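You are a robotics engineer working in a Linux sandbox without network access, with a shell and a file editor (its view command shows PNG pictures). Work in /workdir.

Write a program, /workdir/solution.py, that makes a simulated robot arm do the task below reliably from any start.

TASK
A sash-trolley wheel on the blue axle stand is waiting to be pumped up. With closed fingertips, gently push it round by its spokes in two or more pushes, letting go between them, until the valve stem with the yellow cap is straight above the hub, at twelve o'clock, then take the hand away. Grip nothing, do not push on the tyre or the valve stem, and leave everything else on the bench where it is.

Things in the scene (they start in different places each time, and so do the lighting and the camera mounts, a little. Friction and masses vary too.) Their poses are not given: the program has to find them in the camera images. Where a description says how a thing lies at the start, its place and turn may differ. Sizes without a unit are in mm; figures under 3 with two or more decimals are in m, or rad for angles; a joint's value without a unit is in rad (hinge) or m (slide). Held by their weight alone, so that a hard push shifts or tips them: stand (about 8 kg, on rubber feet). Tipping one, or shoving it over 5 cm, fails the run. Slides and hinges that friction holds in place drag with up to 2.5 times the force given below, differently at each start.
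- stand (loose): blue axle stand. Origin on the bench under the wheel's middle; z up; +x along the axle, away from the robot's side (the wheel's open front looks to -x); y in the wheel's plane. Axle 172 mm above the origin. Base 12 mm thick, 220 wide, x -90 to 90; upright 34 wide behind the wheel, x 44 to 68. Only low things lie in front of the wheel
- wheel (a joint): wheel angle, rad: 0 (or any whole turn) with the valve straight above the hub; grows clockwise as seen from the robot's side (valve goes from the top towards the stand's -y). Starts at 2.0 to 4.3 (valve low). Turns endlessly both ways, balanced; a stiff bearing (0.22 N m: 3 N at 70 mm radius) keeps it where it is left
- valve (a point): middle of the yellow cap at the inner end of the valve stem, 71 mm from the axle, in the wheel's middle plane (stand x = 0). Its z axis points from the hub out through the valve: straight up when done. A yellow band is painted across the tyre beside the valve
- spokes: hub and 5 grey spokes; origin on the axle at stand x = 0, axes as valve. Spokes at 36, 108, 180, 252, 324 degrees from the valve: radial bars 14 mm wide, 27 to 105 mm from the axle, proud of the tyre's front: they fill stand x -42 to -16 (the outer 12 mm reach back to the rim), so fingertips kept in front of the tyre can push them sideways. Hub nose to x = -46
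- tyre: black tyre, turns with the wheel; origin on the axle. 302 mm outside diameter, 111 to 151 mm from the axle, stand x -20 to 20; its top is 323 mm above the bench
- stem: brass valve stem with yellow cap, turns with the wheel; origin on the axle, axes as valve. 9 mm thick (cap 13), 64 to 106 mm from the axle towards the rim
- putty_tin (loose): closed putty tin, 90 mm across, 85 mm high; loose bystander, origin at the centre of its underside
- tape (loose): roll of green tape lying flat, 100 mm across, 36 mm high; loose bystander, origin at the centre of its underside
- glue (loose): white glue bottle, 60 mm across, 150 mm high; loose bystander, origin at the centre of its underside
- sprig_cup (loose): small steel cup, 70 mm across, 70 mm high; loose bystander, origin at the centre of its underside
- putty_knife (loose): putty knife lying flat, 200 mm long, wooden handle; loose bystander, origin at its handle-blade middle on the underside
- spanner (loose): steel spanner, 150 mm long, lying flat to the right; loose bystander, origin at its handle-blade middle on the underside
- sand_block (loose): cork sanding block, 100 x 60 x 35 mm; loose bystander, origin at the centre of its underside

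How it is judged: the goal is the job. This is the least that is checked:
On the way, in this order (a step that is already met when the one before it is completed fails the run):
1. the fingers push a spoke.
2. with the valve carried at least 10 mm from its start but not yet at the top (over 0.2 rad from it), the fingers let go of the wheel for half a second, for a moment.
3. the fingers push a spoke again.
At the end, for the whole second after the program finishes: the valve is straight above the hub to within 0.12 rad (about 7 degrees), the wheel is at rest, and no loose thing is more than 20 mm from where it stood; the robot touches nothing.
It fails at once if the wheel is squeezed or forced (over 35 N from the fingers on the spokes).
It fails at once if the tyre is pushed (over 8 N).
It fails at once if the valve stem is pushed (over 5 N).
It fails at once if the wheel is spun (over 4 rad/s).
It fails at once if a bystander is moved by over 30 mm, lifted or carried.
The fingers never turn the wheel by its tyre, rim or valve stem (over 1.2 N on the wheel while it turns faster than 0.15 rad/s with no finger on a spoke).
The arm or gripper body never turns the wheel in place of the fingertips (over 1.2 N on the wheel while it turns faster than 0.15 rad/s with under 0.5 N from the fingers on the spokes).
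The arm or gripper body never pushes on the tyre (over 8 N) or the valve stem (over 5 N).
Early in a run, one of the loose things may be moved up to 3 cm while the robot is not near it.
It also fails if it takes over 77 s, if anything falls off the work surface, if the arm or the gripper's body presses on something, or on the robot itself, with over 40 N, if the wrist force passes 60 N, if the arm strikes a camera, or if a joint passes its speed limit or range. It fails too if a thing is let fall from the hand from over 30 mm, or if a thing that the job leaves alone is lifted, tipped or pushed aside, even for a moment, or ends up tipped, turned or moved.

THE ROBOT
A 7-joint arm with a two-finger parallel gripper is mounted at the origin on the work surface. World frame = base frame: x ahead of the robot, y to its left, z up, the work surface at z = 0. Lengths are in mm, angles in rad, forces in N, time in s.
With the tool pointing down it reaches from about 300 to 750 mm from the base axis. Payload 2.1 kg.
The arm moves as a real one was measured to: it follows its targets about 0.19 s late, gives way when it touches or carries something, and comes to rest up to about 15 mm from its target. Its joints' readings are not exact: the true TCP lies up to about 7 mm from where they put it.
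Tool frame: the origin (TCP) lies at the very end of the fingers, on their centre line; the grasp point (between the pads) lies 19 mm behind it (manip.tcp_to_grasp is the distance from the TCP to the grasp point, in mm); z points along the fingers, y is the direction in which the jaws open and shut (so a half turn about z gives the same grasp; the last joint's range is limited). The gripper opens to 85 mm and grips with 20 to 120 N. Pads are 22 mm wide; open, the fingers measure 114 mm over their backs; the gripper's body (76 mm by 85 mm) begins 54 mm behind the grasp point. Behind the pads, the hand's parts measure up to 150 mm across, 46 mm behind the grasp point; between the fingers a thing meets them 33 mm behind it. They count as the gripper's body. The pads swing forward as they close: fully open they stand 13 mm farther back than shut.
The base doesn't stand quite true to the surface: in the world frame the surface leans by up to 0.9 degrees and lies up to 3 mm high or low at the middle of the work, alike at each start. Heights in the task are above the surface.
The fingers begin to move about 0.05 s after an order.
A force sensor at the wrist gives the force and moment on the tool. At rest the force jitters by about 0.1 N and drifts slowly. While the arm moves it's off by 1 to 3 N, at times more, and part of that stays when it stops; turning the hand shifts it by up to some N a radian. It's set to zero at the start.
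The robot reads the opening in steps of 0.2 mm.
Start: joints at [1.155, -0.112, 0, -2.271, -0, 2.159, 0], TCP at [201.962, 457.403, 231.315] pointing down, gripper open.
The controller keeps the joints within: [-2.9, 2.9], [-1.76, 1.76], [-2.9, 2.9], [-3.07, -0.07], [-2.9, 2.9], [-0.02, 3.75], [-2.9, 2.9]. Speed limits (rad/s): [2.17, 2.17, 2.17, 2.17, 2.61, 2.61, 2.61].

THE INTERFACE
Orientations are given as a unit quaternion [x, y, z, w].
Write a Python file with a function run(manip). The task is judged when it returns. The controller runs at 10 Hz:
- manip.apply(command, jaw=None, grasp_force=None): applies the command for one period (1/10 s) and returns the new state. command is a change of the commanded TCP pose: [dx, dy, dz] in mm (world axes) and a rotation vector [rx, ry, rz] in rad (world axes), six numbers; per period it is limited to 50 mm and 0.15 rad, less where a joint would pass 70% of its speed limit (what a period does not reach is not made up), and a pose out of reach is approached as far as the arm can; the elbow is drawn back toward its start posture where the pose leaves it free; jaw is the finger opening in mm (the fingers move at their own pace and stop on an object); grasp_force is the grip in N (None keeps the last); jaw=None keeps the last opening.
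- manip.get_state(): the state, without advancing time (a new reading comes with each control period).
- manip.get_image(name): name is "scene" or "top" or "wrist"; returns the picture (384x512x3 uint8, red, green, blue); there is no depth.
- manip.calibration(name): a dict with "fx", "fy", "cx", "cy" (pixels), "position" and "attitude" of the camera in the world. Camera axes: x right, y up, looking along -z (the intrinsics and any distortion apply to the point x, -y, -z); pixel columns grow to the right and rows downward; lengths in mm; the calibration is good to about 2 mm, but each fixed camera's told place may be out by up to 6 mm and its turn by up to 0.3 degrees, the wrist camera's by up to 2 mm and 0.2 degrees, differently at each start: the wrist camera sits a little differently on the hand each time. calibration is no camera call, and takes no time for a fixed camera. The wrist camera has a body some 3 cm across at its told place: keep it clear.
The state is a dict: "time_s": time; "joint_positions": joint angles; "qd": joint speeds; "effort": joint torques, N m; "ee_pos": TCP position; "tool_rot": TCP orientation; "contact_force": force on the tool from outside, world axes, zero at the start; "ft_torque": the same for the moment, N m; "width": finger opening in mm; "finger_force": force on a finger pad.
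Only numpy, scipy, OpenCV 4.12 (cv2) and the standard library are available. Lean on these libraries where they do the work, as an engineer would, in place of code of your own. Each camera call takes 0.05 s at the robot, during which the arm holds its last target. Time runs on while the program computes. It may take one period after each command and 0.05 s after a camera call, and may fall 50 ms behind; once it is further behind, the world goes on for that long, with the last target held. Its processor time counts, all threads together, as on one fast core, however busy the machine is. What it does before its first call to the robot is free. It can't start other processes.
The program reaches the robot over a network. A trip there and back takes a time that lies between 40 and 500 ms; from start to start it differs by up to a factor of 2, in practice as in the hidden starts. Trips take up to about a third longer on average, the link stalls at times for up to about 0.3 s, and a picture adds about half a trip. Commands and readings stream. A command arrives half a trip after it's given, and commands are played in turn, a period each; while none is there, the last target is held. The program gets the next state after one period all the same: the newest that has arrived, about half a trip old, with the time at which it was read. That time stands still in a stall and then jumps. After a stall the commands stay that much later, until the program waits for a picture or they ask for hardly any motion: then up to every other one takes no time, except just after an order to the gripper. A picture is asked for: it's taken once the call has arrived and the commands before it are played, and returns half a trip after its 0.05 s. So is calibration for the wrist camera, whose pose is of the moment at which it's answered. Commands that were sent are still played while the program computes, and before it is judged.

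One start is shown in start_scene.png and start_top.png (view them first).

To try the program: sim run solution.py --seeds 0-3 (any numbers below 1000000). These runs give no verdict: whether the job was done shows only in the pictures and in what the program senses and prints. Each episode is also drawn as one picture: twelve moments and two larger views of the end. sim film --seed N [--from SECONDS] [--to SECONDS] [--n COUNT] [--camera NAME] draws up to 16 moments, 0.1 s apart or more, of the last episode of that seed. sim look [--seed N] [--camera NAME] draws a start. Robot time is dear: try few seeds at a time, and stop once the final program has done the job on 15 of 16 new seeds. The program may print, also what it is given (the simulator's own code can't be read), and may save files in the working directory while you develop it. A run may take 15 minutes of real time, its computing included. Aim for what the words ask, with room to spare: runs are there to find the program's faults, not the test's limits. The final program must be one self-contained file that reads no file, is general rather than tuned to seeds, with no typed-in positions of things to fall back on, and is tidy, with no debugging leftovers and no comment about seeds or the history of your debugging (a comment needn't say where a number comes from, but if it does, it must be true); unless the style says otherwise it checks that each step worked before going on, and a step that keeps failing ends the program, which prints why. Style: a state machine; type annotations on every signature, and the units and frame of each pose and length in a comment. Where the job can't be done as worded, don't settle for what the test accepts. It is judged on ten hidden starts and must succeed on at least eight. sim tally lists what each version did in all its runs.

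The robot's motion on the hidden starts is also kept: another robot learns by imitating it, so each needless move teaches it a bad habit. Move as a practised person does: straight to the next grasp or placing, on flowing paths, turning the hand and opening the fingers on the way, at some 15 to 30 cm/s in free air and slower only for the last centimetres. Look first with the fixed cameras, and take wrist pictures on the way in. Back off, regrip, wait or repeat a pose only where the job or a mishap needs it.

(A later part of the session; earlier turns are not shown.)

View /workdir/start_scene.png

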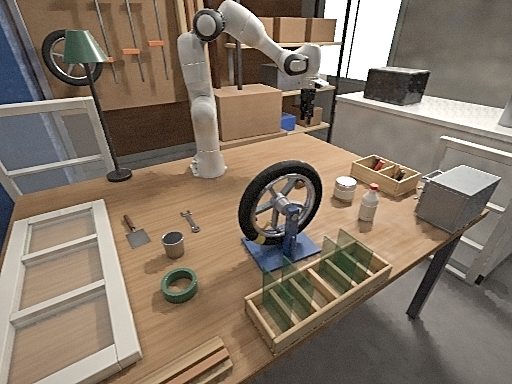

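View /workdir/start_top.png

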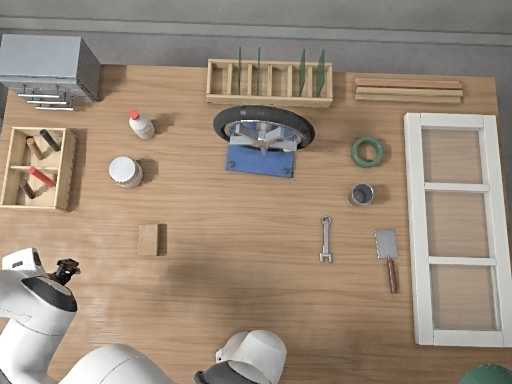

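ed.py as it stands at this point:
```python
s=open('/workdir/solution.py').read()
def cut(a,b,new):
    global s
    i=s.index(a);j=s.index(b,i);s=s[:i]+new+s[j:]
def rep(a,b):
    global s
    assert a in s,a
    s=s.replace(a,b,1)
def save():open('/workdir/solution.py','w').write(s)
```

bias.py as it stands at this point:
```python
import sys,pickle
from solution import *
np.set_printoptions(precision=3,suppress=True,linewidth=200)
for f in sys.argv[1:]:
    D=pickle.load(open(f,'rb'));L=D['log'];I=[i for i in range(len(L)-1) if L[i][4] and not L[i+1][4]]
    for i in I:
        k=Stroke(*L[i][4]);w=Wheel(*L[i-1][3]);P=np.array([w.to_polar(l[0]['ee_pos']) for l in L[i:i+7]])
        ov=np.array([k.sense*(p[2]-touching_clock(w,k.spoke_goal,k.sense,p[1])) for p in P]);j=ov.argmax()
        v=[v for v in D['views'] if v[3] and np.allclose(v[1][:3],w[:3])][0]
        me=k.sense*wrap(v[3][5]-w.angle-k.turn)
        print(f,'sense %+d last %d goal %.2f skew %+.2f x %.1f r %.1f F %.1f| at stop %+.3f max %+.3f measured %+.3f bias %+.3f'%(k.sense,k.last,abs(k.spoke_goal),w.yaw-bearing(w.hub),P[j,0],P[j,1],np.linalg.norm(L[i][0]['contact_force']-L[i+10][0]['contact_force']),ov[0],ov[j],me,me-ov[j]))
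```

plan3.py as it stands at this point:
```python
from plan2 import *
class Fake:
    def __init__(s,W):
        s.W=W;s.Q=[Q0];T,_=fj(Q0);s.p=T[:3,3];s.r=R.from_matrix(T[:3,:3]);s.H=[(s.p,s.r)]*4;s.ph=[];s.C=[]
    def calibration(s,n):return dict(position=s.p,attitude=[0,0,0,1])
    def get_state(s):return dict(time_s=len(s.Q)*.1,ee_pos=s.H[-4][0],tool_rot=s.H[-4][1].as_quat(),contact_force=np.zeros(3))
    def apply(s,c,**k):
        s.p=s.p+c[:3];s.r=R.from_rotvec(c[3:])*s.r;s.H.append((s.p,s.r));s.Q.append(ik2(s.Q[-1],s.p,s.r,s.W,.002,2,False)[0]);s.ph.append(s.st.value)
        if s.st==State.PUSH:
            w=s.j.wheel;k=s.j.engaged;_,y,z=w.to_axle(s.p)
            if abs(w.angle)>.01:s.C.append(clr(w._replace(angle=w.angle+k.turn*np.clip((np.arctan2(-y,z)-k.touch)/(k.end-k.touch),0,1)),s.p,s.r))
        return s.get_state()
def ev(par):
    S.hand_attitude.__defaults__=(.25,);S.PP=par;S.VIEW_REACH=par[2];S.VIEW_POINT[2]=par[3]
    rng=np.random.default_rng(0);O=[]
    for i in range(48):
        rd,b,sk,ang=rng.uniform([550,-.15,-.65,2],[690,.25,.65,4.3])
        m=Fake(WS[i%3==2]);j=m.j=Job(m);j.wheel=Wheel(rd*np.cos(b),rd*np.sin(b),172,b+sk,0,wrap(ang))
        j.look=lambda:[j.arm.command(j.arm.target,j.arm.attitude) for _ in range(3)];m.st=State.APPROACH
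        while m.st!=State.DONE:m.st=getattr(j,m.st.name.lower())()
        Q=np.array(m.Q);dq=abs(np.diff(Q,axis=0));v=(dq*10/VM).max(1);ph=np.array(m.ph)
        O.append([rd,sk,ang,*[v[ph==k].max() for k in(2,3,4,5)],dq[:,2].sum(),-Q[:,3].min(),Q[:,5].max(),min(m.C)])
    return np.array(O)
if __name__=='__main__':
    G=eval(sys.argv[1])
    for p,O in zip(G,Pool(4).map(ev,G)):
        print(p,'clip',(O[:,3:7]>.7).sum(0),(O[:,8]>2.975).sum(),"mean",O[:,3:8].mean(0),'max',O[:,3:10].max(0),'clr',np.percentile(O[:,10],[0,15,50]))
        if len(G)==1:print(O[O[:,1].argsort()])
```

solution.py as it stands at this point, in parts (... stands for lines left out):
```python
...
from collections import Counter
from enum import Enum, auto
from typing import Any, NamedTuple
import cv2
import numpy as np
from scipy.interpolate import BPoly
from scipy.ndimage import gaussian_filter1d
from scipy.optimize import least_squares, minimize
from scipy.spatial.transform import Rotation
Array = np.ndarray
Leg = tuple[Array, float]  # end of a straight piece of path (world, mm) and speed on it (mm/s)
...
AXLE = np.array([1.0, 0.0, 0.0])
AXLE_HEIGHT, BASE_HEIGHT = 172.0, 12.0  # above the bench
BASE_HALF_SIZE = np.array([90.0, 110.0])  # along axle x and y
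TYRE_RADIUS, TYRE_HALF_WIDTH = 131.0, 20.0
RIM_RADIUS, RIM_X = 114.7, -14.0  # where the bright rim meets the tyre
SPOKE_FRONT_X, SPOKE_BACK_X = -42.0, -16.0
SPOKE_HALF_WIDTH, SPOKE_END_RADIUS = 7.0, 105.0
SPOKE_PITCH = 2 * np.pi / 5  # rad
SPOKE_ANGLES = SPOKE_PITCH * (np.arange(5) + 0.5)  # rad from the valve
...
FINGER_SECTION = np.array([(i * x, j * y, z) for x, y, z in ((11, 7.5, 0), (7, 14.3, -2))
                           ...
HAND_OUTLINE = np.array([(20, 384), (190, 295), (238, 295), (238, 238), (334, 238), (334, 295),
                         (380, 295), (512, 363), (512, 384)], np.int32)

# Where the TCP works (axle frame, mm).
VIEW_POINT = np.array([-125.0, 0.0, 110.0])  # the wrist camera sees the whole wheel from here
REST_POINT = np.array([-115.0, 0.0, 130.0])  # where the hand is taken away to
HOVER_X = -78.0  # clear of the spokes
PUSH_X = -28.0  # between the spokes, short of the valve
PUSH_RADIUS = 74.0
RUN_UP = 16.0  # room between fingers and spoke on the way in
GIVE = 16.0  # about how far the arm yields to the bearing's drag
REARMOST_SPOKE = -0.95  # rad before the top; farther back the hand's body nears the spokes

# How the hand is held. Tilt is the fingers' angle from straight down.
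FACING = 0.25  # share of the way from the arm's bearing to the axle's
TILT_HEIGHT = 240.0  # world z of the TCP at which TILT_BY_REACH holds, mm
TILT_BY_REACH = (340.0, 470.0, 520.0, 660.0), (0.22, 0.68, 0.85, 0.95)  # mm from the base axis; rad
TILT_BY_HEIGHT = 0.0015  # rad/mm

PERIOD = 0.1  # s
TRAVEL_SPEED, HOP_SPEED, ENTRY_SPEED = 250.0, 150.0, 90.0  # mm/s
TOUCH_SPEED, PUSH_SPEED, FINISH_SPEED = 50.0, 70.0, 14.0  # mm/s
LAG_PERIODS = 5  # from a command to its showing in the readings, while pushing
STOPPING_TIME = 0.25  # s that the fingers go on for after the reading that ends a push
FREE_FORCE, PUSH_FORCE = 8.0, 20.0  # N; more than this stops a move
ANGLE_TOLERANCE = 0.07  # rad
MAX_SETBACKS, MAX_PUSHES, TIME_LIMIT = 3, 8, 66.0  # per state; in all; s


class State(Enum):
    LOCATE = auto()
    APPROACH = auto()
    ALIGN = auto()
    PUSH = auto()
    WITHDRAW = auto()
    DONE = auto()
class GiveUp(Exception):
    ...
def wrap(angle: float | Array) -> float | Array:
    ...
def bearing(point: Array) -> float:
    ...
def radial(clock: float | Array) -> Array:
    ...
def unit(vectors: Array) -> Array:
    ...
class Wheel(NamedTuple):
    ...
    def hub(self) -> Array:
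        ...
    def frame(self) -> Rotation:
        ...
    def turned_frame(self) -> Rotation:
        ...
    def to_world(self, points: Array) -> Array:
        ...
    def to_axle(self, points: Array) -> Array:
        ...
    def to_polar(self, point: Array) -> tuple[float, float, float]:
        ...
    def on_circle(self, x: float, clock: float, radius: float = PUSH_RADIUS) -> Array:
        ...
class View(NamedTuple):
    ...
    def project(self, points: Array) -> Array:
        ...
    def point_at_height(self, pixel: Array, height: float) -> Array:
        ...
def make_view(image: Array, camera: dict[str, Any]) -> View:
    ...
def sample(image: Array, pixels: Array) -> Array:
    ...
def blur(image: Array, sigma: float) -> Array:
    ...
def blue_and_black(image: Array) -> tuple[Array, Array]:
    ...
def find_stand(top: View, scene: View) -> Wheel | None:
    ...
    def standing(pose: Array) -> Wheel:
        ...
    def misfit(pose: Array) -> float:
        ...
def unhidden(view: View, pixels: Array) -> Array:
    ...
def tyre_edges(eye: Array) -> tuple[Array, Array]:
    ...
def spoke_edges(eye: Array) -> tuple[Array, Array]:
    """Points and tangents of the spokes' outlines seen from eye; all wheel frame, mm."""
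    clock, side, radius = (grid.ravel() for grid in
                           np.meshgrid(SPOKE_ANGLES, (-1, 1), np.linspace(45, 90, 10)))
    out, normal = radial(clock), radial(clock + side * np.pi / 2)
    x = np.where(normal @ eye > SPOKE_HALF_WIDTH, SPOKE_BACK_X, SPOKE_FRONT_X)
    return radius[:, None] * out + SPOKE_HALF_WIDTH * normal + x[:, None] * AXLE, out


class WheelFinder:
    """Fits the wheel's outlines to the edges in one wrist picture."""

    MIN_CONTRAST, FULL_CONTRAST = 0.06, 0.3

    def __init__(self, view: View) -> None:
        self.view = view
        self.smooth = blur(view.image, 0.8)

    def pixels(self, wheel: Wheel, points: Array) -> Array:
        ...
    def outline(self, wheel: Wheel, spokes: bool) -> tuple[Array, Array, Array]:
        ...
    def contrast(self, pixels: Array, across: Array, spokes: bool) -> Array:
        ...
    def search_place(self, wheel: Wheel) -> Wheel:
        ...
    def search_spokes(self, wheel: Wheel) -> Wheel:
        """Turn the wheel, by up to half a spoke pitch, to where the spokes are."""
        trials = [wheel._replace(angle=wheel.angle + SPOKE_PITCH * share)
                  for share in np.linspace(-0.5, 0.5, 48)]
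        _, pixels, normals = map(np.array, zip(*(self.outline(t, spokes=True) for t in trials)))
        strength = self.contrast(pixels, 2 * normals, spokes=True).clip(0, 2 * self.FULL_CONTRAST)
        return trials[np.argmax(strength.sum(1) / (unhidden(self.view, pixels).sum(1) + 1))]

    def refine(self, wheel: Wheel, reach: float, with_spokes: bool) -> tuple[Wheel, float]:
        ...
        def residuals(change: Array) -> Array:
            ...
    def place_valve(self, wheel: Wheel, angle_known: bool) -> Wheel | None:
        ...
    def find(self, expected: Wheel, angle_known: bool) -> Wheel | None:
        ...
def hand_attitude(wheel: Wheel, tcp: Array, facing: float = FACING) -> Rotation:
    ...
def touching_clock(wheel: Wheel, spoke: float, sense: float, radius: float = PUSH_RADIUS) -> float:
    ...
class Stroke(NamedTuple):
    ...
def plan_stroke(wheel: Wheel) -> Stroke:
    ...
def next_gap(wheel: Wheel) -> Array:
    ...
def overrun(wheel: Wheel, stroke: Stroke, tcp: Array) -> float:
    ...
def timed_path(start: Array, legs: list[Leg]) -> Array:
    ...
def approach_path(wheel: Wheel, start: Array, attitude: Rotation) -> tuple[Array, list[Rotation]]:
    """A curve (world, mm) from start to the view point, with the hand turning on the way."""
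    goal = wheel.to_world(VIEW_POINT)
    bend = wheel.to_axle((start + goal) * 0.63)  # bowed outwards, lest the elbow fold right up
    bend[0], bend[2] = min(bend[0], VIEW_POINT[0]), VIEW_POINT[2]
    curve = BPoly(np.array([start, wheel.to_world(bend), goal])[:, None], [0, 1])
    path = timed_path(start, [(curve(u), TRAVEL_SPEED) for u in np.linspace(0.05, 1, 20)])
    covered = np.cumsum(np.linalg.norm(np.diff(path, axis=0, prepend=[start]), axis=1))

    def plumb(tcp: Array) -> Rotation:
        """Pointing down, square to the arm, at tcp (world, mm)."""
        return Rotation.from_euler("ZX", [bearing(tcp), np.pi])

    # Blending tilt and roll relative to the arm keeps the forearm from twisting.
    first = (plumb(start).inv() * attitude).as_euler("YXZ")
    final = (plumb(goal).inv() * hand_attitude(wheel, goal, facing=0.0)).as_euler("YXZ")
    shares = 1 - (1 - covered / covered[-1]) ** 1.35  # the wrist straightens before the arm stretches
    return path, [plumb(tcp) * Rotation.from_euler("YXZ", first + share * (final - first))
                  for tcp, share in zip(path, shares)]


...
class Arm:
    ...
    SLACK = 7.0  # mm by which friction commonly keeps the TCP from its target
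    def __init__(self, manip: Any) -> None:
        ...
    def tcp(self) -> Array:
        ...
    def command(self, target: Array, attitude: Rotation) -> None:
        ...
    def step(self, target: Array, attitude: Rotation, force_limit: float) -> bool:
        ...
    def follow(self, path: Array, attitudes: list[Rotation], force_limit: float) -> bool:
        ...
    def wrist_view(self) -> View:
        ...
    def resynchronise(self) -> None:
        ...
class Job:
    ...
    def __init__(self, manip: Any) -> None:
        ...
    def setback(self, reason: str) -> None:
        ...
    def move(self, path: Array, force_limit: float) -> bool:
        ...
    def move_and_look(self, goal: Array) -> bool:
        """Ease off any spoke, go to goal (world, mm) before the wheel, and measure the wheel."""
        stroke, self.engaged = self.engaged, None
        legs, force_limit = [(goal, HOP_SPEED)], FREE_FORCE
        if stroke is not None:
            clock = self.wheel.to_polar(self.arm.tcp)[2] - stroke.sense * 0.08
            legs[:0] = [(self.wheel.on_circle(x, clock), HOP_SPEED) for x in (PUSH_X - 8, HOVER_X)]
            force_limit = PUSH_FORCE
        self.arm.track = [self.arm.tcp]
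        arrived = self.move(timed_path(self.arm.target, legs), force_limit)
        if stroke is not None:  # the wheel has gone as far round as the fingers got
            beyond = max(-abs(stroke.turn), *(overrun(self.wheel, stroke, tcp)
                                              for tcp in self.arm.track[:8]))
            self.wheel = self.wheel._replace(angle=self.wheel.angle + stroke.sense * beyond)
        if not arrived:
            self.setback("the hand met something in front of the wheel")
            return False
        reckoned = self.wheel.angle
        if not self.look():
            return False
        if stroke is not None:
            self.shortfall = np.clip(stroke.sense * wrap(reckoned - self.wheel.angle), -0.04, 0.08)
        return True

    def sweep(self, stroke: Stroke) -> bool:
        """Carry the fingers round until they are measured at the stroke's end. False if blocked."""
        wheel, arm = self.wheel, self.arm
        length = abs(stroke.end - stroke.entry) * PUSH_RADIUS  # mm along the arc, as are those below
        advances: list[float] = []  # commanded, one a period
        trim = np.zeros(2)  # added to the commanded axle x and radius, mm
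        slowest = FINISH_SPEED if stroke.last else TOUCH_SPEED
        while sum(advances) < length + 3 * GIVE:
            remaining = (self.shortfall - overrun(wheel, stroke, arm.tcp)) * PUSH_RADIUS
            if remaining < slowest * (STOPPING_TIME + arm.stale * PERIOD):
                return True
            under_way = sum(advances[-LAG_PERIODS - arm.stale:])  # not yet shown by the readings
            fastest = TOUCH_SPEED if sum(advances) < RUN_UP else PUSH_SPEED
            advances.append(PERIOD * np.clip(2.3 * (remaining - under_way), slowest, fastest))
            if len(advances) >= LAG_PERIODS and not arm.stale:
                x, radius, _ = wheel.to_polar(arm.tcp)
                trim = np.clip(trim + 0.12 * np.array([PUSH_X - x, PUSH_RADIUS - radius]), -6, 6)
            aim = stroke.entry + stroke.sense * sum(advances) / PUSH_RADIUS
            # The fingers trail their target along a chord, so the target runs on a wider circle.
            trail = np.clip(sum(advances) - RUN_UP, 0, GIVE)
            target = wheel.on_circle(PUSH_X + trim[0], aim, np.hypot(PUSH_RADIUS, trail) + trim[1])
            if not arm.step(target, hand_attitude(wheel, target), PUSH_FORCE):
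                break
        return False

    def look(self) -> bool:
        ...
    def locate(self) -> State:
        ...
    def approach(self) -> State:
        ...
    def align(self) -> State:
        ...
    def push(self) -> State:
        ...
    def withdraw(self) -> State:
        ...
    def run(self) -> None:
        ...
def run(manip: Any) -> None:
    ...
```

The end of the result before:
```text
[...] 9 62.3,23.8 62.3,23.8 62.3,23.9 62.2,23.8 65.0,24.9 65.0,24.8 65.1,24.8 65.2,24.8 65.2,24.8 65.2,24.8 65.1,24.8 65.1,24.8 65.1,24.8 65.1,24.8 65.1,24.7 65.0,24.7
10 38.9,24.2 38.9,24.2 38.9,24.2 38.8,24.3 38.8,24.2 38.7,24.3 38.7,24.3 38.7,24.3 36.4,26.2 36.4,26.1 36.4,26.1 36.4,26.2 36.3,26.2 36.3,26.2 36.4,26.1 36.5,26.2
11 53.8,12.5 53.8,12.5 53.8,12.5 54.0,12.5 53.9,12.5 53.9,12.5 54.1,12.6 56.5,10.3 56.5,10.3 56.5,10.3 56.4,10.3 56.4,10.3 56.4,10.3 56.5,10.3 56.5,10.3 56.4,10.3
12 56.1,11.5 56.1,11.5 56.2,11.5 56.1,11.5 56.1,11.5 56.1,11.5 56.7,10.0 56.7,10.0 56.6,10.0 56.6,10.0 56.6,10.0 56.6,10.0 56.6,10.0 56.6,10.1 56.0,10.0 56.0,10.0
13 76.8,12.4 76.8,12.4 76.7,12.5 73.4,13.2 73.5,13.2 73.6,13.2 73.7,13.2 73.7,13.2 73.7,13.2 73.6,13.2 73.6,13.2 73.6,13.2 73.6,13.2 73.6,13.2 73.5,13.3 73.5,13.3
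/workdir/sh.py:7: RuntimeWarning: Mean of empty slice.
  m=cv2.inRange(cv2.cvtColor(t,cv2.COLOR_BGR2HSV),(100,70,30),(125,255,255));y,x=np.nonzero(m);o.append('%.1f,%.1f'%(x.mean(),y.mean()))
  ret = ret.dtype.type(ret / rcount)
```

```bash
cd /workdir; python3 - <<'E'
from ed import *
rep("PUSH_RADIUS = 74.0","PUSH_RADIUS = 80.0")
rep("GIVE = 16.0  # about how far the arm yields to the bearing's drag","GIVE = 24.0  # about how far the arm yields to the bearing's drag\nMAX_LEAD = 75.0  # how far past a stroke's end the target may run\nMAX_TRIM = np.array([6.0, 8.0])  # largest corrections of axle x and radius during a push")
rep("length + 3 * GIVE","length + MAX_LEAD")
rep("trim = np.clip(trim + 0.12 * np.array([PUSH_X - x, PUSH_RADIUS - radius]), -6, 6)","trim += 0.12 * np.array([PUSH_X - x, PUSH_RADIUS - radius])\n                trim = trim.clip(-MAX_TRIM, MAX_TRIM)")
rep("STOPPING_TIME = 0.25","STOPPING_TIME = 0.35")
rep("-0.04, 0.08)","-0.04, 0.1)")
rep("# per state; in all; s","# of one kind; in all; s")
rep("FULL_CONTRAST = 0.06, 0.3","FULL_CONTRAST = 0.06, 0.6")
rep("2 * self.FULL_CONTRAST","self.FULL_CONTRAST")
rep("    bend = wheel.to_axle((start + goal) * 0.63)  # bowed outwards, lest the elbow fold right up\n","    # Bowed outwards so that the elbow does not fold right up, yet kept in front of the wheel.\n    bend = wheel.to_axle((start + goal) * 0.63)  # axle frame, mm\n")
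rep("    shares = 1 - (1 - covered / covered[-1]) ** 1.35  # the wrist straightens before the arm stretches","    shares = 1 - (1 - covered / covered[-1]) ** 1.35  # the hand turns a little ahead of the travel")
save()
E
cat solution.py tail.py > dev.py; rm d/r_*; sim run dev.py --seeds 0,1,11,4 | grep -v drawn; python3 bias.py d/r_*
cp dev.py dev2.py; cat >> dev2.py <<'E'
_sw=Job.sweep
def _x(s,k):
    if k.last and not hasattr(s,'hit'): s.hit=1;s.shortfall+=.11*k.sense
    return _sw(s,k)
Job.sweep=_x
E
sim run dev2.py --seeds 7,10 | grep -v drawn; sim film --seed 4 --from 6.5 --to 15.5 --n 16 --camera wrist; cp $(ls -t pics/part* | head -1) b.png
```

View /workdir/b.png

```text
seed 0: ran (23.8 s, 0.2 s of it while the program computed)
  peaks (forces smoothed over 0.04 s; joint_speed as a share of its limit): {'wrist_N': 9.08, 'joint_speed': 0.61}
  printed:
    t3.2 m0.88 [582.65 -17.06 175.41  -0.45  -0.    -3.09] d [-3.24  1.87  3.41 -0.01 -0.   -3.09] err [ 1.7 -0.1 -2.9]
    t4.6 m0.96 [585.52 -34.18 175.56  -0.44   0.    -3.09] d [  2.86 -17.12   0.15   0.     0.     0.  ] err [-5.06 -2.95 -4.42]
    Trying again: the wheel is not where it was expected.
    t5.6 m0.95 [585.7  -33.86 175.25  -0.44   0.    -3.09] d [ 0.18  0.32 -0.32  0.    0.   -0.  ] err [-6.02 -1.44 -4.22]
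    t10.6 m0.96 [585.93 -33.56 175.01  -0.44   0.    -2.18] d [ 0.23  0.3  -0.24  0.    0.   -0.05] err [-2.18 -5.63 -3.57]
    t16.0 m0.94 [586.61 -33.7  175.27  -0.44   0.01  -1.11] d [ 0.68 -0.14  0.26 -0.    0.   -0.06] err [-2.52 -4.51 -3.45]
    t21.9 m0.96 [585.31 -34.42 174.98  -0.45  -0.    -0.01] d [-1.29 -0.72 -0.28 -0.01 -0.01 -0.07] err [ 7.99 -0.34 -1.83]
    Done: valve -0.014 rad from the top after 3 pushes.
    skew -0.39 depth [-83.78 -28.5  -25.18] r [68.48 73.67 78.28] F [4.79 7.37] q3 travel 1.9 q4 -2.95 q6 3.58
    d/r_585_-34.pkl
seed 1: ran (22.08 s, 0.27 s of it while the program computed)
  peaks (forces smoothed over 0.04 s; joint_speed as a share of its limit): {'wrist_N': 8.29, 'joint_speed': 0.4}
  printed:
    t3.3 m0.92 [682.36 142.13 174.44   0.16  -0.    -2.89] d [26.83 -9.68  2.44 -0.02 -0.   -2.89] err [ 0.07  0.76 -2.17]
    t4.8 m0.95 [682.12 141.8  174.94   0.16  -0.    -2.89] d [-0.24 -0.33  0.5  -0.   -0.    0.  ] err [-5.65 -0.14 -4.61]
    t9.6 m0.95 [682.27 141.49 174.09   0.16   0.    -1.93] d [ 0.15 -0.31 -0.84  0.    0.   -0.02] err [ 4.14 -1.37 -7.37]
    t14.6 m0.94 [682.7  141.61 173.81   0.16   0.    -0.92] d [ 0.43  0.12 -0.28 -0.    0.   -0.02] err [-2.35 -1.95  0.67]
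    t20.3 m0.89 [682.12 142.36 174.25   0.16   0.    -0.02] d [-0.58  0.74  0.44  0.   -0.   -0.03] err [ 6.17  0.3  -1.66]
    Done: valve -0.023 rad from the top after 3 pushes.
    skew -0.04 depth [-83.31 -32.92 -25.5 ] r [70.67 76.5  81.03] F [ 5.71 11.33] q3 travel 1.1 q4 -2.84 q6 3.59
    d/r_682_142.pkl
seed 11: ran (24.29 s, 0.31 s of it while the program computed)
  peaks (forces smoothed over 0.04 s; joint_speed as a share of its limit): {'wrist_N': 11.73, 'joint_speed': 0.66}
  printed:
    t3.6 m0.90 [549.1   -7.54 173.91  -0.03  -0.     2.97] d [ 9.03  0.11  1.91 -0.01 -0.    2.97] err [ 1.44  0.72 -2.77]
    t5.3 m0.95 [539.98  20.3  174.55  -0.02   0.     2.98] d [-9.12 27.84  0.63  0.01  0.    0.  ] err [-5.22  0.58 -4.49]
    Trying again: the wheel is not where it was expected.
    t6.5 m0.84 [539.59  20.   173.58  -0.02  -0.01   2.98] d [-0.39 -0.31 -0.96  0.   -0.01  0.  ] err [ 1.07 -2.45 -6.71]
    t11.5 m0.95 [539.81  20.15 173.85  -0.02   0.     1.95] d [ 0.23  0.15  0.26 -0.    0.01  0.02] err [ 6.31  4.15 -3.55]
    t16.7 m0.92 [539.38  20.25 174.41  -0.02  -0.     0.89] d [-0.44  0.1   0.57 -0.   -0.    0.03] err [-0.41  2.86  0.75]
    t22.5 m0.94 [540.19  18.66 173.01  -0.02  -0.     0.01] d [ 0.82 -1.6  -1.4   0.   -0.    0.08] err [ 4.31 -4.46  0.1 ]
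    Done: valve +0.013 rad from the top after 3 pushes.
    skew -0.06 depth [-57.01 -32.43 -31.48] r [64.33 70.34 84.16] F [11.09 12.91] q3 travel 4.0 q4 -2.96 q6 3.51
    d/r_540_18.pkl
seed 4: ran (18.92 s, 0.21 s of it while the program computed)
  peaks (forces smoothed over 0.04 s; joint_speed as a share of its limit): {'wrist_N': 5.22, 'joint_speed': 0.34}
  printed:
    t3.7 m0.88 [659.83 -36.77 173.75  -0.62   0.     2.61] d [27.01 -4.68  1.75  0.01  0.    2.61] err [-2.96 -1.99 -4.39]
    t5.8 m0.86 [658.56 -36.6  176.07  -0.63  -0.     2.59] d [-1.27  0.17  2.31 -0.01 -0.   -0.01] err [-5.09 -1.1  -3.32]
    t11.1 m0.71 [659.12 -37.18 175.63  -0.62  -0.01   1.28] d [ 0.56 -0.57 -0.44  0.01 -0.   -0.02] err [ 4.54  4.65 -5.52]
    t17.1 m0.90 [660.77 -38.19 173.84  -0.61  -0.01   0.02] d [ 1.65 -1.01 -1.78  0.    0.   -0.  ] err [ 4.57  2.97 -3.27]
    Done: valve +0.019 rad from the top after 2 pushes.
    skew -0.56 depth [-80.95 -29.99 -27.52] r [68.26 75.98 83.62] F [3.25 6.02] q3 travel 1.3 q4 -2.89 q6 3.61
    d/r_660_-38.pkl
4 run
d/r_540_18.pkl sense -1 last 0 goal 1.16 skew -0.06 x -29.7 r 68.5 F 10.8| at stop -0.172 max +0.059 measured +0.034 bias -0.025
d/r_540_18.pkl sense -1 last 0 goal 0.91 skew -0.06 x -31.6 r 63.6 F 10.7| at stop -0.135 max +0.116 measured +0.083 bias -0.034
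d/r_540_18.pkl sense -1 last 1 goal 0.63 skew -0.06 x -31.3 r 64.7 F 9.6| at stop -0.013 max +0.067 measured -0.013 bias -0.080
d/r_585_-34.pkl sense +1 last 0 goal 1.08 skew -0.38 x -25.0 r 76.6 F 8.8| at stop -0.214 max -0.068 measured -0.120 bias -0.052
d/r_585_-34.pkl sense +1 last 0 goal 0.80 skew -0.38 x -26.2 r 73.1 F 9.0| at stop -0.132 max +0.039 measured -0.025 bias -0.064
d/r_585_-34.pkl sense +1 last 1 goal 0.63 skew -0.38 x -26.3 r 72.6 F 8.5| at stop +0.004 max +0.060 measured -0.014 bias -0.073
d/r_660_-38.pkl sense -1 last 0 goal 0.59 skew -0.57 x -28.5 r 76.6 F 4.5| at stop -0.203 max -0.003 measured +0.016 bias +0.019
d/r_660_-38.pkl sense -1 last 1 goal 0.63 skew -0.56 x -27.2 r 78.0 F 3.8| at stop -0.075 max -0.023 measured -0.019 bias +0.003
d/r_682_142.pkl sense +1 last 0 goal 1.22 skew -0.05 x -27.4 r 78.4 F 5.5| at stop -0.178 max +0.024 measured +0.001 bias -0.023
d/r_682_142.pkl sense +1 last 0 goal 0.92 skew -0.04 x -28.3 r 79.1 F 6.4| at stop -0.142 max +0.056 measured +0.040 bias -0.016
d/r_682_142.pkl sense +1 last 1 goal 0.63 skew -0.05 x -25.5 r 81.6 F 5.4| at stop -0.034 max +0.010 measured -0.023 bias -0.033
seed 7: ran (24.16 s, 0.15 s of it while the program computed)
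  peaks (forces smoothed over 0.04 s; joint_speed as a share of its limit): {'wrist_N': 6.29, 'joint_speed': 0.34}
  printed:
    t3.1 m0.94 [625.98 158.52 173.55   0.04   0.    -2.71] d [ 3.61 -2.94  1.55 -0.05  0.   -2.71] err [ 1.72  0.12 -3.25]
    t4.9 m0.85 [613.08 150.16 173.6    0.04   0.01  -2.72] d [-12.9   -8.36   0.05  -0.01   0.01  -0.01] err [-6.12 -0.95 -3.62]
    t10.2 m0.94 [613.45 150.44 173.09   0.05   0.01  -1.39] d [ 0.37  0.28 -0.51  0.01 -0.   -0.03] err [-4.06 -6.39 -2.75]
    t16.5 m0.94 [612.62 150.53 173.76   0.05  -0.     0.14] d [-0.84  0.09  0.66 -0.   -0.01 -0.05] err [ 7.54  0.13 -2.53]
    t17.8 m0.94 [612.46 150.49 174.28   0.05   0.     0.14] d [-0.16 -0.04  0.52  0.    0.   -0.  ] err [-5.76 -1.82 -3.9 ]
    t22.5 m0.95 [612.33 150.27 173.34   0.05  -0.    -0.01] d [-0.13 -0.22 -0.94 -0.   -0.    0.04] err [ 5.27  4.96 -2.14]
    Done: valve -0.007 rad from the top after 3 pushes.
    skew -0.19 depth [-30.68 -26.29 -23.81] r [70.91 77.4  80.51] F [5.01 7.22] q3 travel 1.2 q4 -2.91 q6 3.59
    d/r_612_150.pkl
seed 10: ran (26.08 s, 0.05 s of it while the program computed)
  peaks (forces smoothed over 0.04 s; joint_speed as a share of its limit): {'wrist_N': 9.05, 'joint_speed': 0.35}
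  printed:
    t3.9 m0.90 [ 620.48 -157.38  174.64   -0.43    0.      2.6 ] d [ 10.47 -22.03   2.64   0.     0.     2.6 ] err [-5.41 -2.29 -4.89]
    t6.2 m0.86 [ 620.97 -158.33  175.59   -0.43    0.01    2.59] d [ 0.5  -0.95  0.95 -0.    0.01 -0.01] err [-5.3   1.3  -2.52]
    t11.9 m0.87 [ 621.15 -158.1   175.62   -0.43    0.      1.32] d [ 0.18  0.22  0.03  0.   -0.    0.06] err [-0.29  3.1  -0.12]
    t17.9 m0.94 [ 620.07 -157.08  175.2    -0.43   -0.01    0.1 ] d [-1.08  1.02 -0.43 -0.   -0.01  0.06] err [ 6.03  4.54 -2.68]
    t19.4 m0.92 [ 620.15 -157.38  176.01   -0.43   -0.      0.11] d [ 0.07 -0.3   0.82  0.    0.01  0.  ] err [-6.4   0.05 -3.94]
    t24.4 m0.90 [ 619.63 -157.12  174.74   -0.43   -0.01   -0.  ] d [-0.52  0.26 -1.27 -0.   -0.01  0.05] err [ 5.72  4.18 -2.03]
    Done: valve -0.004 rad from the top after 3 pushes.
    skew -0.18 depth [-30.81 -28.72 -28.13] r [65.54 71.03 77.8 ] F [7.16 8.64] q3 travel 1.2 q4 -2.97 q6 3.58
    d/r_619_-157.pkl
2 run
picture: /workdir/pics/part_15_4.png
```

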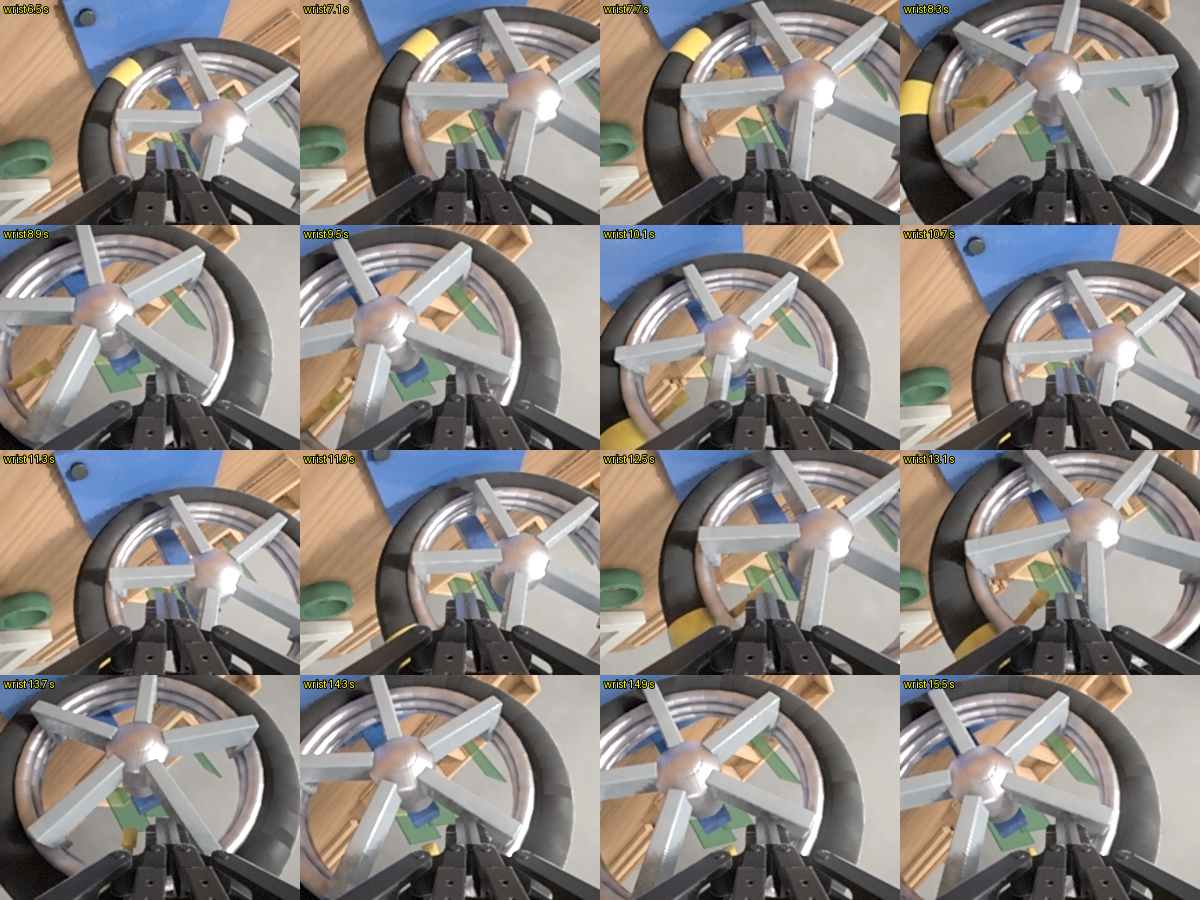

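```bash
cd /workdir; sed -i 's/range(48)/range(160)/; s/print(O\[O\[:,1\].argsort()\])/print(O[O[:,10].argsort()][:20][:,[0,1,2,10]])/' plan3.py; python3 plan3.py "[(0,0,0,110)]"; awk 'length>100{print FILENAME": "FNR": "length}' solution.py; sed -n '1,85p;/- planning/,$p' solution.py
```

```text
solution.py: 222: 101
solution.py: 583: 101
solution.py: 676: 102
"""Push a wheel round by its spokes, with closed fingertips, until its valve is at the top.

Units: mm, rad, s and N; places in a picture are (column, row) in pixels.
Frames:
  world  the robot's base: x ahead, y left, z up.
  axle   origin at the hub, x along the axle away from the robot, z up; does not turn.
  wheel  the axle frame turned about x by the wheel angle: z runs through the valve.
  tool   origin at the TCP, z along the fingers, y across the jaws.
A clock angle is a turn about the axle's x: 0 at the top, clockwise seen from the robot.

States: LOCATE -> APPROACH -> (ALIGN -> PUSH, twice or more) -> WITHDRAW -> DONE.
"""

from collections import Counter
from enum import Enum, auto
from typing import Any, NamedTuple

import cv2
import numpy as np
from scipy.interpolate import BPoly
from scipy.ndimage import gaussian_filter1d
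from scipy.optimize import least_squares, minimize
from scipy.spatial.transform import Rotation

Array = np.ndarray
Leg = tuple[Array, float]  # end of a straight piece of path (world, mm) and speed on it (mm/s)

# Stand and wheel, mm. A name in _X is an x in the axle frame; radii are from the axle.
AXLE = np.array([1.0, 0.0, 0.0])
AXLE_HEIGHT, BASE_HEIGHT = 172.0, 12.0  # above the bench
BASE_HALF_SIZE = np.array([90.0, 110.0])  # along axle x and y
TYRE_RADIUS, TYRE_HALF_WIDTH = 131.0, 20.0
RIM_RADIUS, RIM_X = 114.7, -14.0  # where the bright rim meets the tyre
SPOKE_FRONT_X, SPOKE_BACK_X = -42.0, -16.0
SPOKE_HALF_WIDTH, SPOKE_END_RADIUS = 7.0, 105.0
SPOKE_PITCH = 2 * np.pi / 5  # rad
SPOKE_ANGLES = SPOKE_PITCH * (np.arange(5) + 0.5)  # rad from the valve

# The closed hand: corners of the fingers' cross-section (tool frame, mm), and the part of the
# wrist picture that it hides (pixels).
FINGER_SECTION = np.array([(i * x, j * y, z) for x, y, z in ((11, 7.5, 0), (7, 14.3, -2))
                           for i in (-1, 1) for j in (-1, 1)])
HAND_OUTLINE = np.array([(20, 384), (190, 295), (238, 295), (238, 238), (334, 238), (334, 295),
                         (380, 295), (512, 363), (512, 384)], np.int32)

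# Where the TCP works (axle frame, mm).
VIEW_POINT = np.array([-125.0, 0.0, 110.0])  # the wrist camera sees the whole wheel from here
REST_POINT = np.array([-115.0, 0.0, 130.0])  # where the hand is taken away to
HOVER_X = -78.0  # clear of the spokes
PUSH_X = -28.0  # between the spokes, short of the valve
PUSH_RADIUS = 80.0
RUN_UP = 16.0  # room between fingers and spoke on the way in
GIVE = 24.0  # about how far the arm yields to the bearing's drag
MAX_LEAD = 75.0  # how far past a stroke's end the target may run
MAX_TRIM = np.array([6.0, 8.0])  # largest corrections of axle x and radius during a push
REARMOST_SPOKE = -0.95  # rad before the top; farther back the hand's body nears the spokes

# How the hand is held. Tilt is the fingers' angle from straight down.
FACING = 0.25  # share of the way from the arm's bearing to the axle's
TILT_HEIGHT = 240.0  # world z of the TCP at which TILT_BY_REACH holds, mm
TILT_BY_REACH = (340.0, 470.0, 520.0, 660.0), (0.22, 0.68, 0.85, 0.95)  # mm from the base axis; rad
TILT_BY_HEIGHT = 0.0015  # rad/mm

PERIOD = 0.1  # s
TRAVEL_SPEED, HOP_SPEED, ENTRY_SPEED = 250.0, 150.0, 90.0  # mm/s
TOUCH_SPEED, PUSH_SPEED, FINISH_SPEED = 50.0, 70.0, 14.0  # mm/s
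LAG_PERIODS = 5  # from a command to its showing in the readings, while pushing
STOPPING_TIME = 0.35  # s that the fingers go on for after the reading that ends a push
FREE_FORCE, PUSH_FORCE = 8.0, 20.0  # N; more than this stops a move
ANGLE_TOLERANCE = 0.07  # rad
MAX_SETBACKS, MAX_PUSHES, TIME_LIMIT = 3, 8, 66.0  # of one kind; in all; s


class State(Enum):
    LOCATE = auto()
    APPROACH = auto()
    ALIGN = auto()
    PUSH = auto()
    WITHDRAW = auto()
    DONE = auto()


class GiveUp(Exception):
    """The job cannot go on; the message says why."""

# ---------------------------------------------------------------- planning

def hand_attitude(wheel: Wheel, tcp: Array, facing: float = FACING) -> Rotation:
    """Tool to world for working at tcp (world, mm): fingers slanting down into the wheel.

    A straight wrist is near a singularity that swings the elbow about. So the fingers are raised
    as far as elbow and wrist comfortably allow, and their heading follows the arm's bearing, turned
    towards the axle by the share facing. The jaws' direction lies in the wheel's plane, and the
    camera is under the hand.
    """
    heading = bearing(tcp) + facing * wrap(wheel.yaw - bearing(wheel.hub))
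    tilt = np.interp(np.hypot(*tcp[:2]), *TILT_BY_REACH) + TILT_BY_HEIGHT * (tcp[2] - TILT_HEIGHT)
    z = np.array([np.sin(tilt) * np.cos(heading), np.sin(tilt) * np.sin(heading), -np.cos(tilt)])
    y = unit(np.cross(z, wheel.frame.apply(AXLE)))
    return Rotation.from_matrix(np.column_stack([np.cross(y, z), y, z]))


def touching_clock(wheel: Wheel, spoke: float, sense: float, radius: float = PUSH_RADIUS) -> float:
    """Clock angle of a TCP at radius (mm) whose fingers push a spoke at clock angle spoke (rad)."""
    fingers = np.vstack([FINGER_SECTION - [0, 0, back] for back in range(38)])  # tool frame, mm
    forward = radial(spoke + sense * np.pi / 2)
    clock = spoke
    for _ in range(2):
        attitude = wheel.frame.inv() * hand_attitude(wheel, wheel.on_circle(PUSH_X, clock))
        offsets = attitude.apply(fingers)  # from the TCP, axle frame, mm
        lead = np.max(offsets[PUSH_X + offsets[:, 0] > SPOKE_FRONT_X] @ forward)
        clock = spoke - sense * np.arcsin(min((lead + SPOKE_HALF_WIDTH) / radius, 1))
    return clock


class Stroke(NamedTuple):
    """One push along the pushing circle. entry and end are TCP clock angles (rad)."""

    sense: float  # +1 clockwise, -1 anticlockwise
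    entry: float
    end: float
    spoke_goal: float  # the pushed spoke's clock angle at the end, rad
    turn: float  # change of the wheel angle, rad
    last: bool


def plan_stroke(wheel: Wheel) -> Stroke:
    """Share the shorter way round evenly among spokes passing over the top; plan the first."""
    sense, remaining = (-1.0 if wheel.angle > 0 else 1.0), abs(wheel.angle)
    # The last push is on the spoke just ahead of the valve; those ahead of it bring it in reach.
    last_spoke = SPOKE_PITCH / 2 - remaining
    earlier = max(0, int(np.ceil((REARMOST_SPOKE - last_spoke) / SPOKE_PITCH)))
    spoke = sense * (last_spoke + earlier * SPOKE_PITCH)
    turn = sense * remaining / (earlier + 1)
    entry = touching_clock(wheel, spoke, sense) - sense * RUN_UP / PUSH_RADIUS
    end = touching_clock(wheel, spoke + turn, sense)
    return Stroke(sense, entry, end, spoke + turn, turn, earlier == 0)


def next_gap(wheel: Wheel) -> Array:
    """The TCP position (world, mm) from which the next stroke reaches in between the spokes."""
    return wheel.on_circle(HOVER_X, plan_stroke(wheel).entry)


def overrun(wheel: Wheel, stroke: Stroke, tcp: Array) -> float:
    """How far (rad) past its goal fingers at tcp (world, mm) hold the spoke; negative if short."""
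    _, radius, clock = wheel.to_polar(tcp)
    return stroke.sense * (clock - touching_clock(wheel, stroke.spoke_goal, stroke.sense, radius))


def timed_path(start: Array, legs: list[Leg]) -> Array:
    """TCP positions (world, mm), one a period, with the corners and speed changes rounded."""
    points = np.array([start] + [point for point, _ in legs])
    lengths = np.linalg.norm(np.diff(points, axis=0), axis=1)
    times = np.r_[0, np.cumsum(lengths / [speed for _, speed in legs])]
    periods, fine = int(np.ceil(times[-1] / PERIOD)) + 3, 10
    clock = np.linspace(-0.5, 0.5, periods * fine + 1) * periods * PERIOD + times[-1] / 2
    path = np.column_stack([np.interp(clock, times, axis) for axis in points.T])
    path = gaussian_filter1d(path, fine, axis=0, mode="nearest")[fine::fine]
    path[-1] = points[-1]
    return path


def approach_path(wheel: Wheel, start: Array, attitude: Rotation) -> tuple[Array, list[Rotation]]:
    """A curve (world, mm) from start to the view point, with the hand turning on the way."""
    goal = wheel.to_world(VIEW_POINT)
    # Bowed outwards so that the elbow does not fold right up, yet kept in front of the wheel.
    bend = wheel.to_axle((start + goal) * 0.63)  # axle frame, mm
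    bend[0], bend[2] = min(bend[0], VIEW_POINT[0]), VIEW_POINT[2]
    curve = BPoly(np.array([start, wheel.to_world(bend), goal])[:, None], [0, 1])
    path = timed_path(start, [(curve(u), TRAVEL_SPEED) for u in np.linspace(0.05, 1, 20)])
    covered = np.cumsum(np.linalg.norm(np.diff(path, axis=0, prepend=[start]), axis=1))

    def plumb(tcp: Array) -> Rotation:
        """Pointing down, square to the arm, at tcp (world, mm)."""
        return Rotation.from_euler("ZX", [bearing(tcp), np.pi])

    # Blending tilt and roll relative to the arm keeps the forearm from twisting.
    first = (plumb(start).inv() * attitude).as_euler("YXZ")
    final = (plumb(goal).inv() * hand_attitude(wheel, goal, facing=0.0)).as_euler("YXZ")
    shares = 1 - (1 - covered / covered[-1]) ** 1.35  # the hand turns a little ahead of the travel
    return path, [plumb(tcp) * Rotation.from_euler("YXZ", first + share * (final - first))
                  for tcp, share in zip(path, shares)]


# ---------------------------------------------------------------- robot

class Arm:
    """Streams TCP poses with the fingers closed, and takes wrist pictures."""

    SLACK = 7.0  # mm by which friction commonly keeps the TCP from its target

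    def __init__(self, manip: Any) -> None:
        self.manip = manip
        self.camera = manip.calibration("wrist")
        self.state = manip.get_state()
        self.stale = 0  # periods for which the link has stalled and the readings stood still
        self.track: list[Array] = []  # measured TCP positions, one a period: world, mm
        self.target = self.tcp  # commanded TCP position: world, mm
        self.attitude = Rotation.from_quat(self.state["tool_rot"])  # commanded, tool to world
        # The wrist camera's place (mm) and attitude in the tool frame.
        self.eye = self.attitude.apply(self.camera["position"] - self.tcp, inverse=True)
        self.gaze = self.attitude.inv() * Rotation.from_quat(self.camera["attitude"])

    @property
    def tcp(self) -> Array:
        """The measured TCP position: world, mm."""
        return np.array(self.state["ee_pos"])

    def command(self, target: Array, attitude: Rotation) -> None:
        """Command a TCP pose (world, mm) for one period."""
        change = np.r_[target - self.target, (attitude * self.attitude.inv()).as_rotvec()]
        state = self.manip.apply(change, jaw=0.0, grasp_force=20.0)
        self.stale = 0 if state["time_s"] > self.state["time_s"] + PERIOD / 2 else self.stale + 1
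        self.state, self.target, self.attitude = state, target, attitude
        self.track.append(self.tcp)

    def step(self, target: Array, attitude: Rotation, force_limit: float) -> bool:
        """As command, but stop and return False if the force passes force_limit (N)."""
        self.command(target, attitude)
        if np.linalg.norm(self.state["contact_force"]) > force_limit:
            self.command(self.tcp, attitude)
            return False
        return True

    def follow(self, path: Array, attitudes: list[Rotation], force_limit: float) -> bool:
        """Step along a path (world, mm). False if force_limit (N) stopped it."""
        return all(self.step(*pose, force_limit) for pose in zip(path, attitudes))

    def wrist_view(self) -> View:
        """A wrist picture, taken as soon as the hand is steady enough for its pose to be known."""
        for _ in range(12):
            before = self.tcp
            self.command(self.target, self.attitude)
            if not self.stale and np.linalg.norm(self.tcp - before) < 3.5:
                break
        image = self.manip.get_image("wrist")
        self.state = self.manip.get_state()
        tool = Rotation.from_quat(self.state["tool_rot"])
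        return make_view(image, self.camera)._replace(position=self.tcp + tool.apply(self.eye),
                                                      attitude=tool * self.gaze)

    def resynchronise(self) -> None:
        """At rest in free air: allow for any motion that the controller's limits have cut off."""
        miss = self.target - self.tcp
        self.target = self.tcp + miss * self.SLACK / max(np.linalg.norm(miss), self.SLACK)


class Job:
    """The state machine. Each state's method does its step, checks it and names the next state."""

    wheel: Wheel  # best knowledge so far, from LOCATE on

    def __init__(self, manip: Any) -> None:
        self.manip = manip
        self.arm = Arm(manip)
        self.angle_known = False
        self.engaged: Stroke | None = None  # the stroke whose spoke the fingers are still at
        self.shortfall = 0.0  # rad by which the wheel turned less than the TCP's readings implied
        self.pushes = 0
        self.setbacks: Counter[str] = Counter()

    def setback(self, reason: str) -> None:
        """Note a step that failed, and give up if it keeps failing."""
        self.setbacks[reason] += 1
        if self.setbacks[reason] > MAX_SETBACKS:
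            raise GiveUp(reason)
        print(f"Trying again: {reason}.")

    def move(self, path: Array, force_limit: float) -> bool:
        """Follow a path (world, mm), blending into the working attitude. False if stopped."""
        twist = (self.arm.attitude * hand_attitude(self.wheel, self.arm.target).inv()).as_rotvec()
        attitudes = [Rotation.from_rotvec(twist * share) * hand_attitude(self.wheel, point)
                     for point, share in zip(path, np.linspace(1, 0, len(path)))]
        return self.arm.follow(path, attitudes, force_limit)

    def move_and_look(self, goal: Array) -> bool:
        """Ease off any spoke, go to goal (world, mm) before the wheel, and measure the wheel."""
        stroke, self.engaged = self.engaged, None
        legs, force_limit = [(goal, HOP_SPEED)], FREE_FORCE
        if stroke is not None:
            clock = self.wheel.to_polar(self.arm.tcp)[2] - stroke.sense * 0.08
            legs[:0] = [(self.wheel.on_circle(x, clock), HOP_SPEED) for x in (PUSH_X - 8, HOVER_X)]
            force_limit = PUSH_FORCE
        self.arm.track = [self.arm.tcp]
        arrived = self.move(timed_path(self.arm.target, legs), force_limit)
        if stroke is not None:  # the wheel has gone as far round as the fingers got
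            beyond = max(-abs(stroke.turn), *(overrun(self.wheel, stroke, tcp)
                                              for tcp in self.arm.track[:8]))
            self.wheel = self.wheel._replace(angle=self.wheel.angle + stroke.sense * beyond)
        if not arrived:
            self.setback("the hand met something in front of the wheel")
            return False
        reckoned = self.wheel.angle
        if not self.look():
            return False
        if stroke is not None:
            self.shortfall = np.clip(stroke.sense * wrap(reckoned - self.wheel.angle), -0.04, 0.1)
        return True

    def sweep(self, stroke: Stroke) -> bool:
        """Carry the fingers round until they are measured at the stroke's end. False if blocked."""
        wheel, arm = self.wheel, self.arm
        length = abs(stroke.end - stroke.entry) * PUSH_RADIUS  # mm along the arc, as are those below
        advances: list[float] = []  # commanded, one a period
        trim = np.zeros(2)  # added to the commanded axle x and radius, mm
        slowest = FINISH_SPEED if stroke.last else TOUCH_SPEED
        while sum(advances) < length + MAX_LEAD:
            remaining = (self.shortfall - overrun(wheel, stroke, arm.tcp)) * PUSH_RADIUS
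            if remaining < slowest * (STOPPING_TIME + arm.stale * PERIOD):
                return True
            under_way = sum(advances[-LAG_PERIODS - arm.stale:])  # not yet shown by the readings
            fastest = TOUCH_SPEED if sum(advances) < RUN_UP else PUSH_SPEED
            advances.append(PERIOD * np.clip(2.3 * (remaining - under_way), slowest, fastest))
            if len(advances) >= LAG_PERIODS and not arm.stale:
                x, radius, _ = wheel.to_polar(arm.tcp)
                trim += 0.12 * np.array([PUSH_X - x, PUSH_RADIUS - radius])
                trim = trim.clip(-MAX_TRIM, MAX_TRIM)
            aim = stroke.entry + stroke.sense * sum(advances) / PUSH_RADIUS
            # The fingers trail their target along a chord, so the target runs on a wider circle.
            trail = np.clip(sum(advances) - RUN_UP, 0, GIVE)
            target = wheel.on_circle(PUSH_X + trim[0], aim, np.hypot(PUSH_RADIUS, trail) + trim[1])
            if not arm.step(target, hand_attitude(wheel, target), PUSH_FORCE):
                break
        return False

    def look(self) -> bool:
        """Measure the wheel with the wrist camera."""
        wheel = WheelFinder(self.arm.wrist_view()).find(self.wheel, self.angle_known)
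        self.arm.resynchronise()
        if wheel is None:
            self.setback("the wrist camera cannot make out the wheel and its valve")
            return False
        self.wheel, self.angle_known = wheel, True
        return True

    def locate(self) -> State:
        """Find the stand with the fixed cameras."""
        wheel = find_stand(*(make_view(self.manip.get_image(name), self.manip.calibration(name))
                             for name in ("top", "scene")))
        if wheel is None:
            self.setback("the fixed cameras do not show the stand")
            return State.LOCATE
        self.wheel = wheel
        return State.APPROACH

    def approach(self) -> State:
        """Swing round in front of the wheel, closing the fingers, and read the wheel's angle."""
        path, attitudes = approach_path(self.wheel, self.arm.target, self.arm.attitude)
        if not self.arm.follow(path, attitudes, FREE_FORCE):
            self.setback("the hand met something on the way to the wheel")
            return State.APPROACH
        return State.ALIGN if self.look() else State.WITHDRAW

    def align(self) -> State:
        """Bring the fingertips before the next gap, and see that the gap is really there."""
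        if not self.move_and_look(next_gap(self.wheel)) or abs(self.wheel.angle) < ANGLE_TOLERANCE:
            return State.WITHDRAW
        aside = np.cross(next_gap(self.wheel) - self.arm.target, self.wheel.frame.apply(AXLE))  # mm
        if np.linalg.norm(aside) > 15.0:
            self.setback("the wheel is not where it was expected")
            return State.ALIGN
        return State.PUSH

    def push(self) -> State:
        """Reach in behind a spoke and carry it round. The next picture checks the result."""
        if self.pushes == MAX_PUSHES or self.arm.state["time_s"] > TIME_LIMIT:
            raise GiveUp(f"the valve is {self.wheel.angle:.2f} rad off after {self.pushes} pushes")
        self.pushes += 1
        stroke = self.engaged = plan_stroke(self.wheel)
        way_in = [(self.wheel.on_circle(x, stroke.entry), ENTRY_SPEED)
                  for x in (HOVER_X + 15, PUSH_X)]
        # The sweep takes over before the way in has come to rest.
        carried = (self.move(timed_path(self.arm.target, way_in)[:-1], FREE_FORCE)
                   and self.sweep(stroke))
        self.wheel = self.wheel._replace(angle=self.wheel.angle + stroke.turn)
        if not carried:
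            self.setback("the push met too much resistance")
        return State.ALIGN if carried and not stroke.last else State.WITHDRAW

    def withdraw(self) -> State:
        """Take the hand away, and see from there whether the valve is at the top."""
        if not self.move_and_look(self.wheel.to_world(REST_POINT)):
            return State.WITHDRAW
        return State.DONE if abs(self.wheel.angle) < ANGLE_TOLERANCE else State.ALIGN

    def run(self) -> None:
        steps = {State.LOCATE: self.locate, State.APPROACH: self.approach, State.ALIGN: self.align,
                 State.PUSH: self.push, State.WITHDRAW: self.withdraw}
        state = State.LOCATE
        try:
            while state is not State.DONE:
                state = steps[state]()
        except GiveUp as reason:
            print(f"Stopped in {state.name}: {reason}.")
        else:
            print(f"Done: valve {self.wheel.angle:+.3f} rad from the top after {self.pushes} pushes.")


def run(manip: Any) -> None:
    Job(manip).run()
multiprocessing.pool.RemoteTraceback: 
"""
Traceback (most recent call last):
  File "/workdir/plan3.py", line 20, in ev
    while m.st!=State.DONE:m.st=getattr(j,m.st.name.lower())()
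                                ~~~~~~~~~~~~~~~~~~~~~~~~~~~~^^
  File "/workdir/solution.py", line 653, in push
    carried = (self.move(timed_path(self.arm.target, way_in)[:-1], FREE_FORCE)
               ~~~~~~~~~^^^^^^^^^^^^^^^^^^^^^^^^^^^^^^^^^^^^^^^^^^^^^^^^^^^^^^
  File "/workdir/solution.py", line 554, in move
    return self.arm.follow(path, attitudes, force_limit)
           ~~~~~~~~~~~~~~~^^^^^^^^^^^^^^^^^^^^^^^^^^^^^^
  File "/workdir/solution.py", line 507, in follow
    return all(self.step(*pose, force_limit) for pose in zip(path, attitudes))
  File "/workdir/solution.py", line 507, in <genexpr>
    return all(self.step(*pose, force_limit) for pose in zip(path, attitudes))
               ~~~~~~~~~^^^^^^^^^^^^^^^^^^^^
  File "/workdir/solution.py", line 499, in step
    self.command(target, attitude)
    ~~~~~~~~~~~~^^^^^^^^^^^^^^^^^^
  File "/workdir/solution.py", line 492, in command
    state = self.manip.apply(change, jaw=0.0, grasp_force=20.0)
  File "/workdir/plan3.py", line 11, in apply
    if abs(w.angle)>.01:s.C.append(clr(w._replace(angle=w.angle+k.turn*np.clip((np.arctan2(-y,z)-k.touch)/(k.end-k.touch),0,1)),s.p,s.r))
                                                                                                 ^^^^^^^
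AttributeError: 'Stroke' object has no attribute 'touch'
"""

The above exception was the direct cause of the following exception:

Traceback (most recent call last):
  File "/workdir/plan3.py", line 26, in <module>
    for p,O in zip(G,Pool(4).map(ev,G)):
                     ~~~~~~~~~~~^^^^^^
AttributeError: 'Stroke' object has no attribute 'touch'
```

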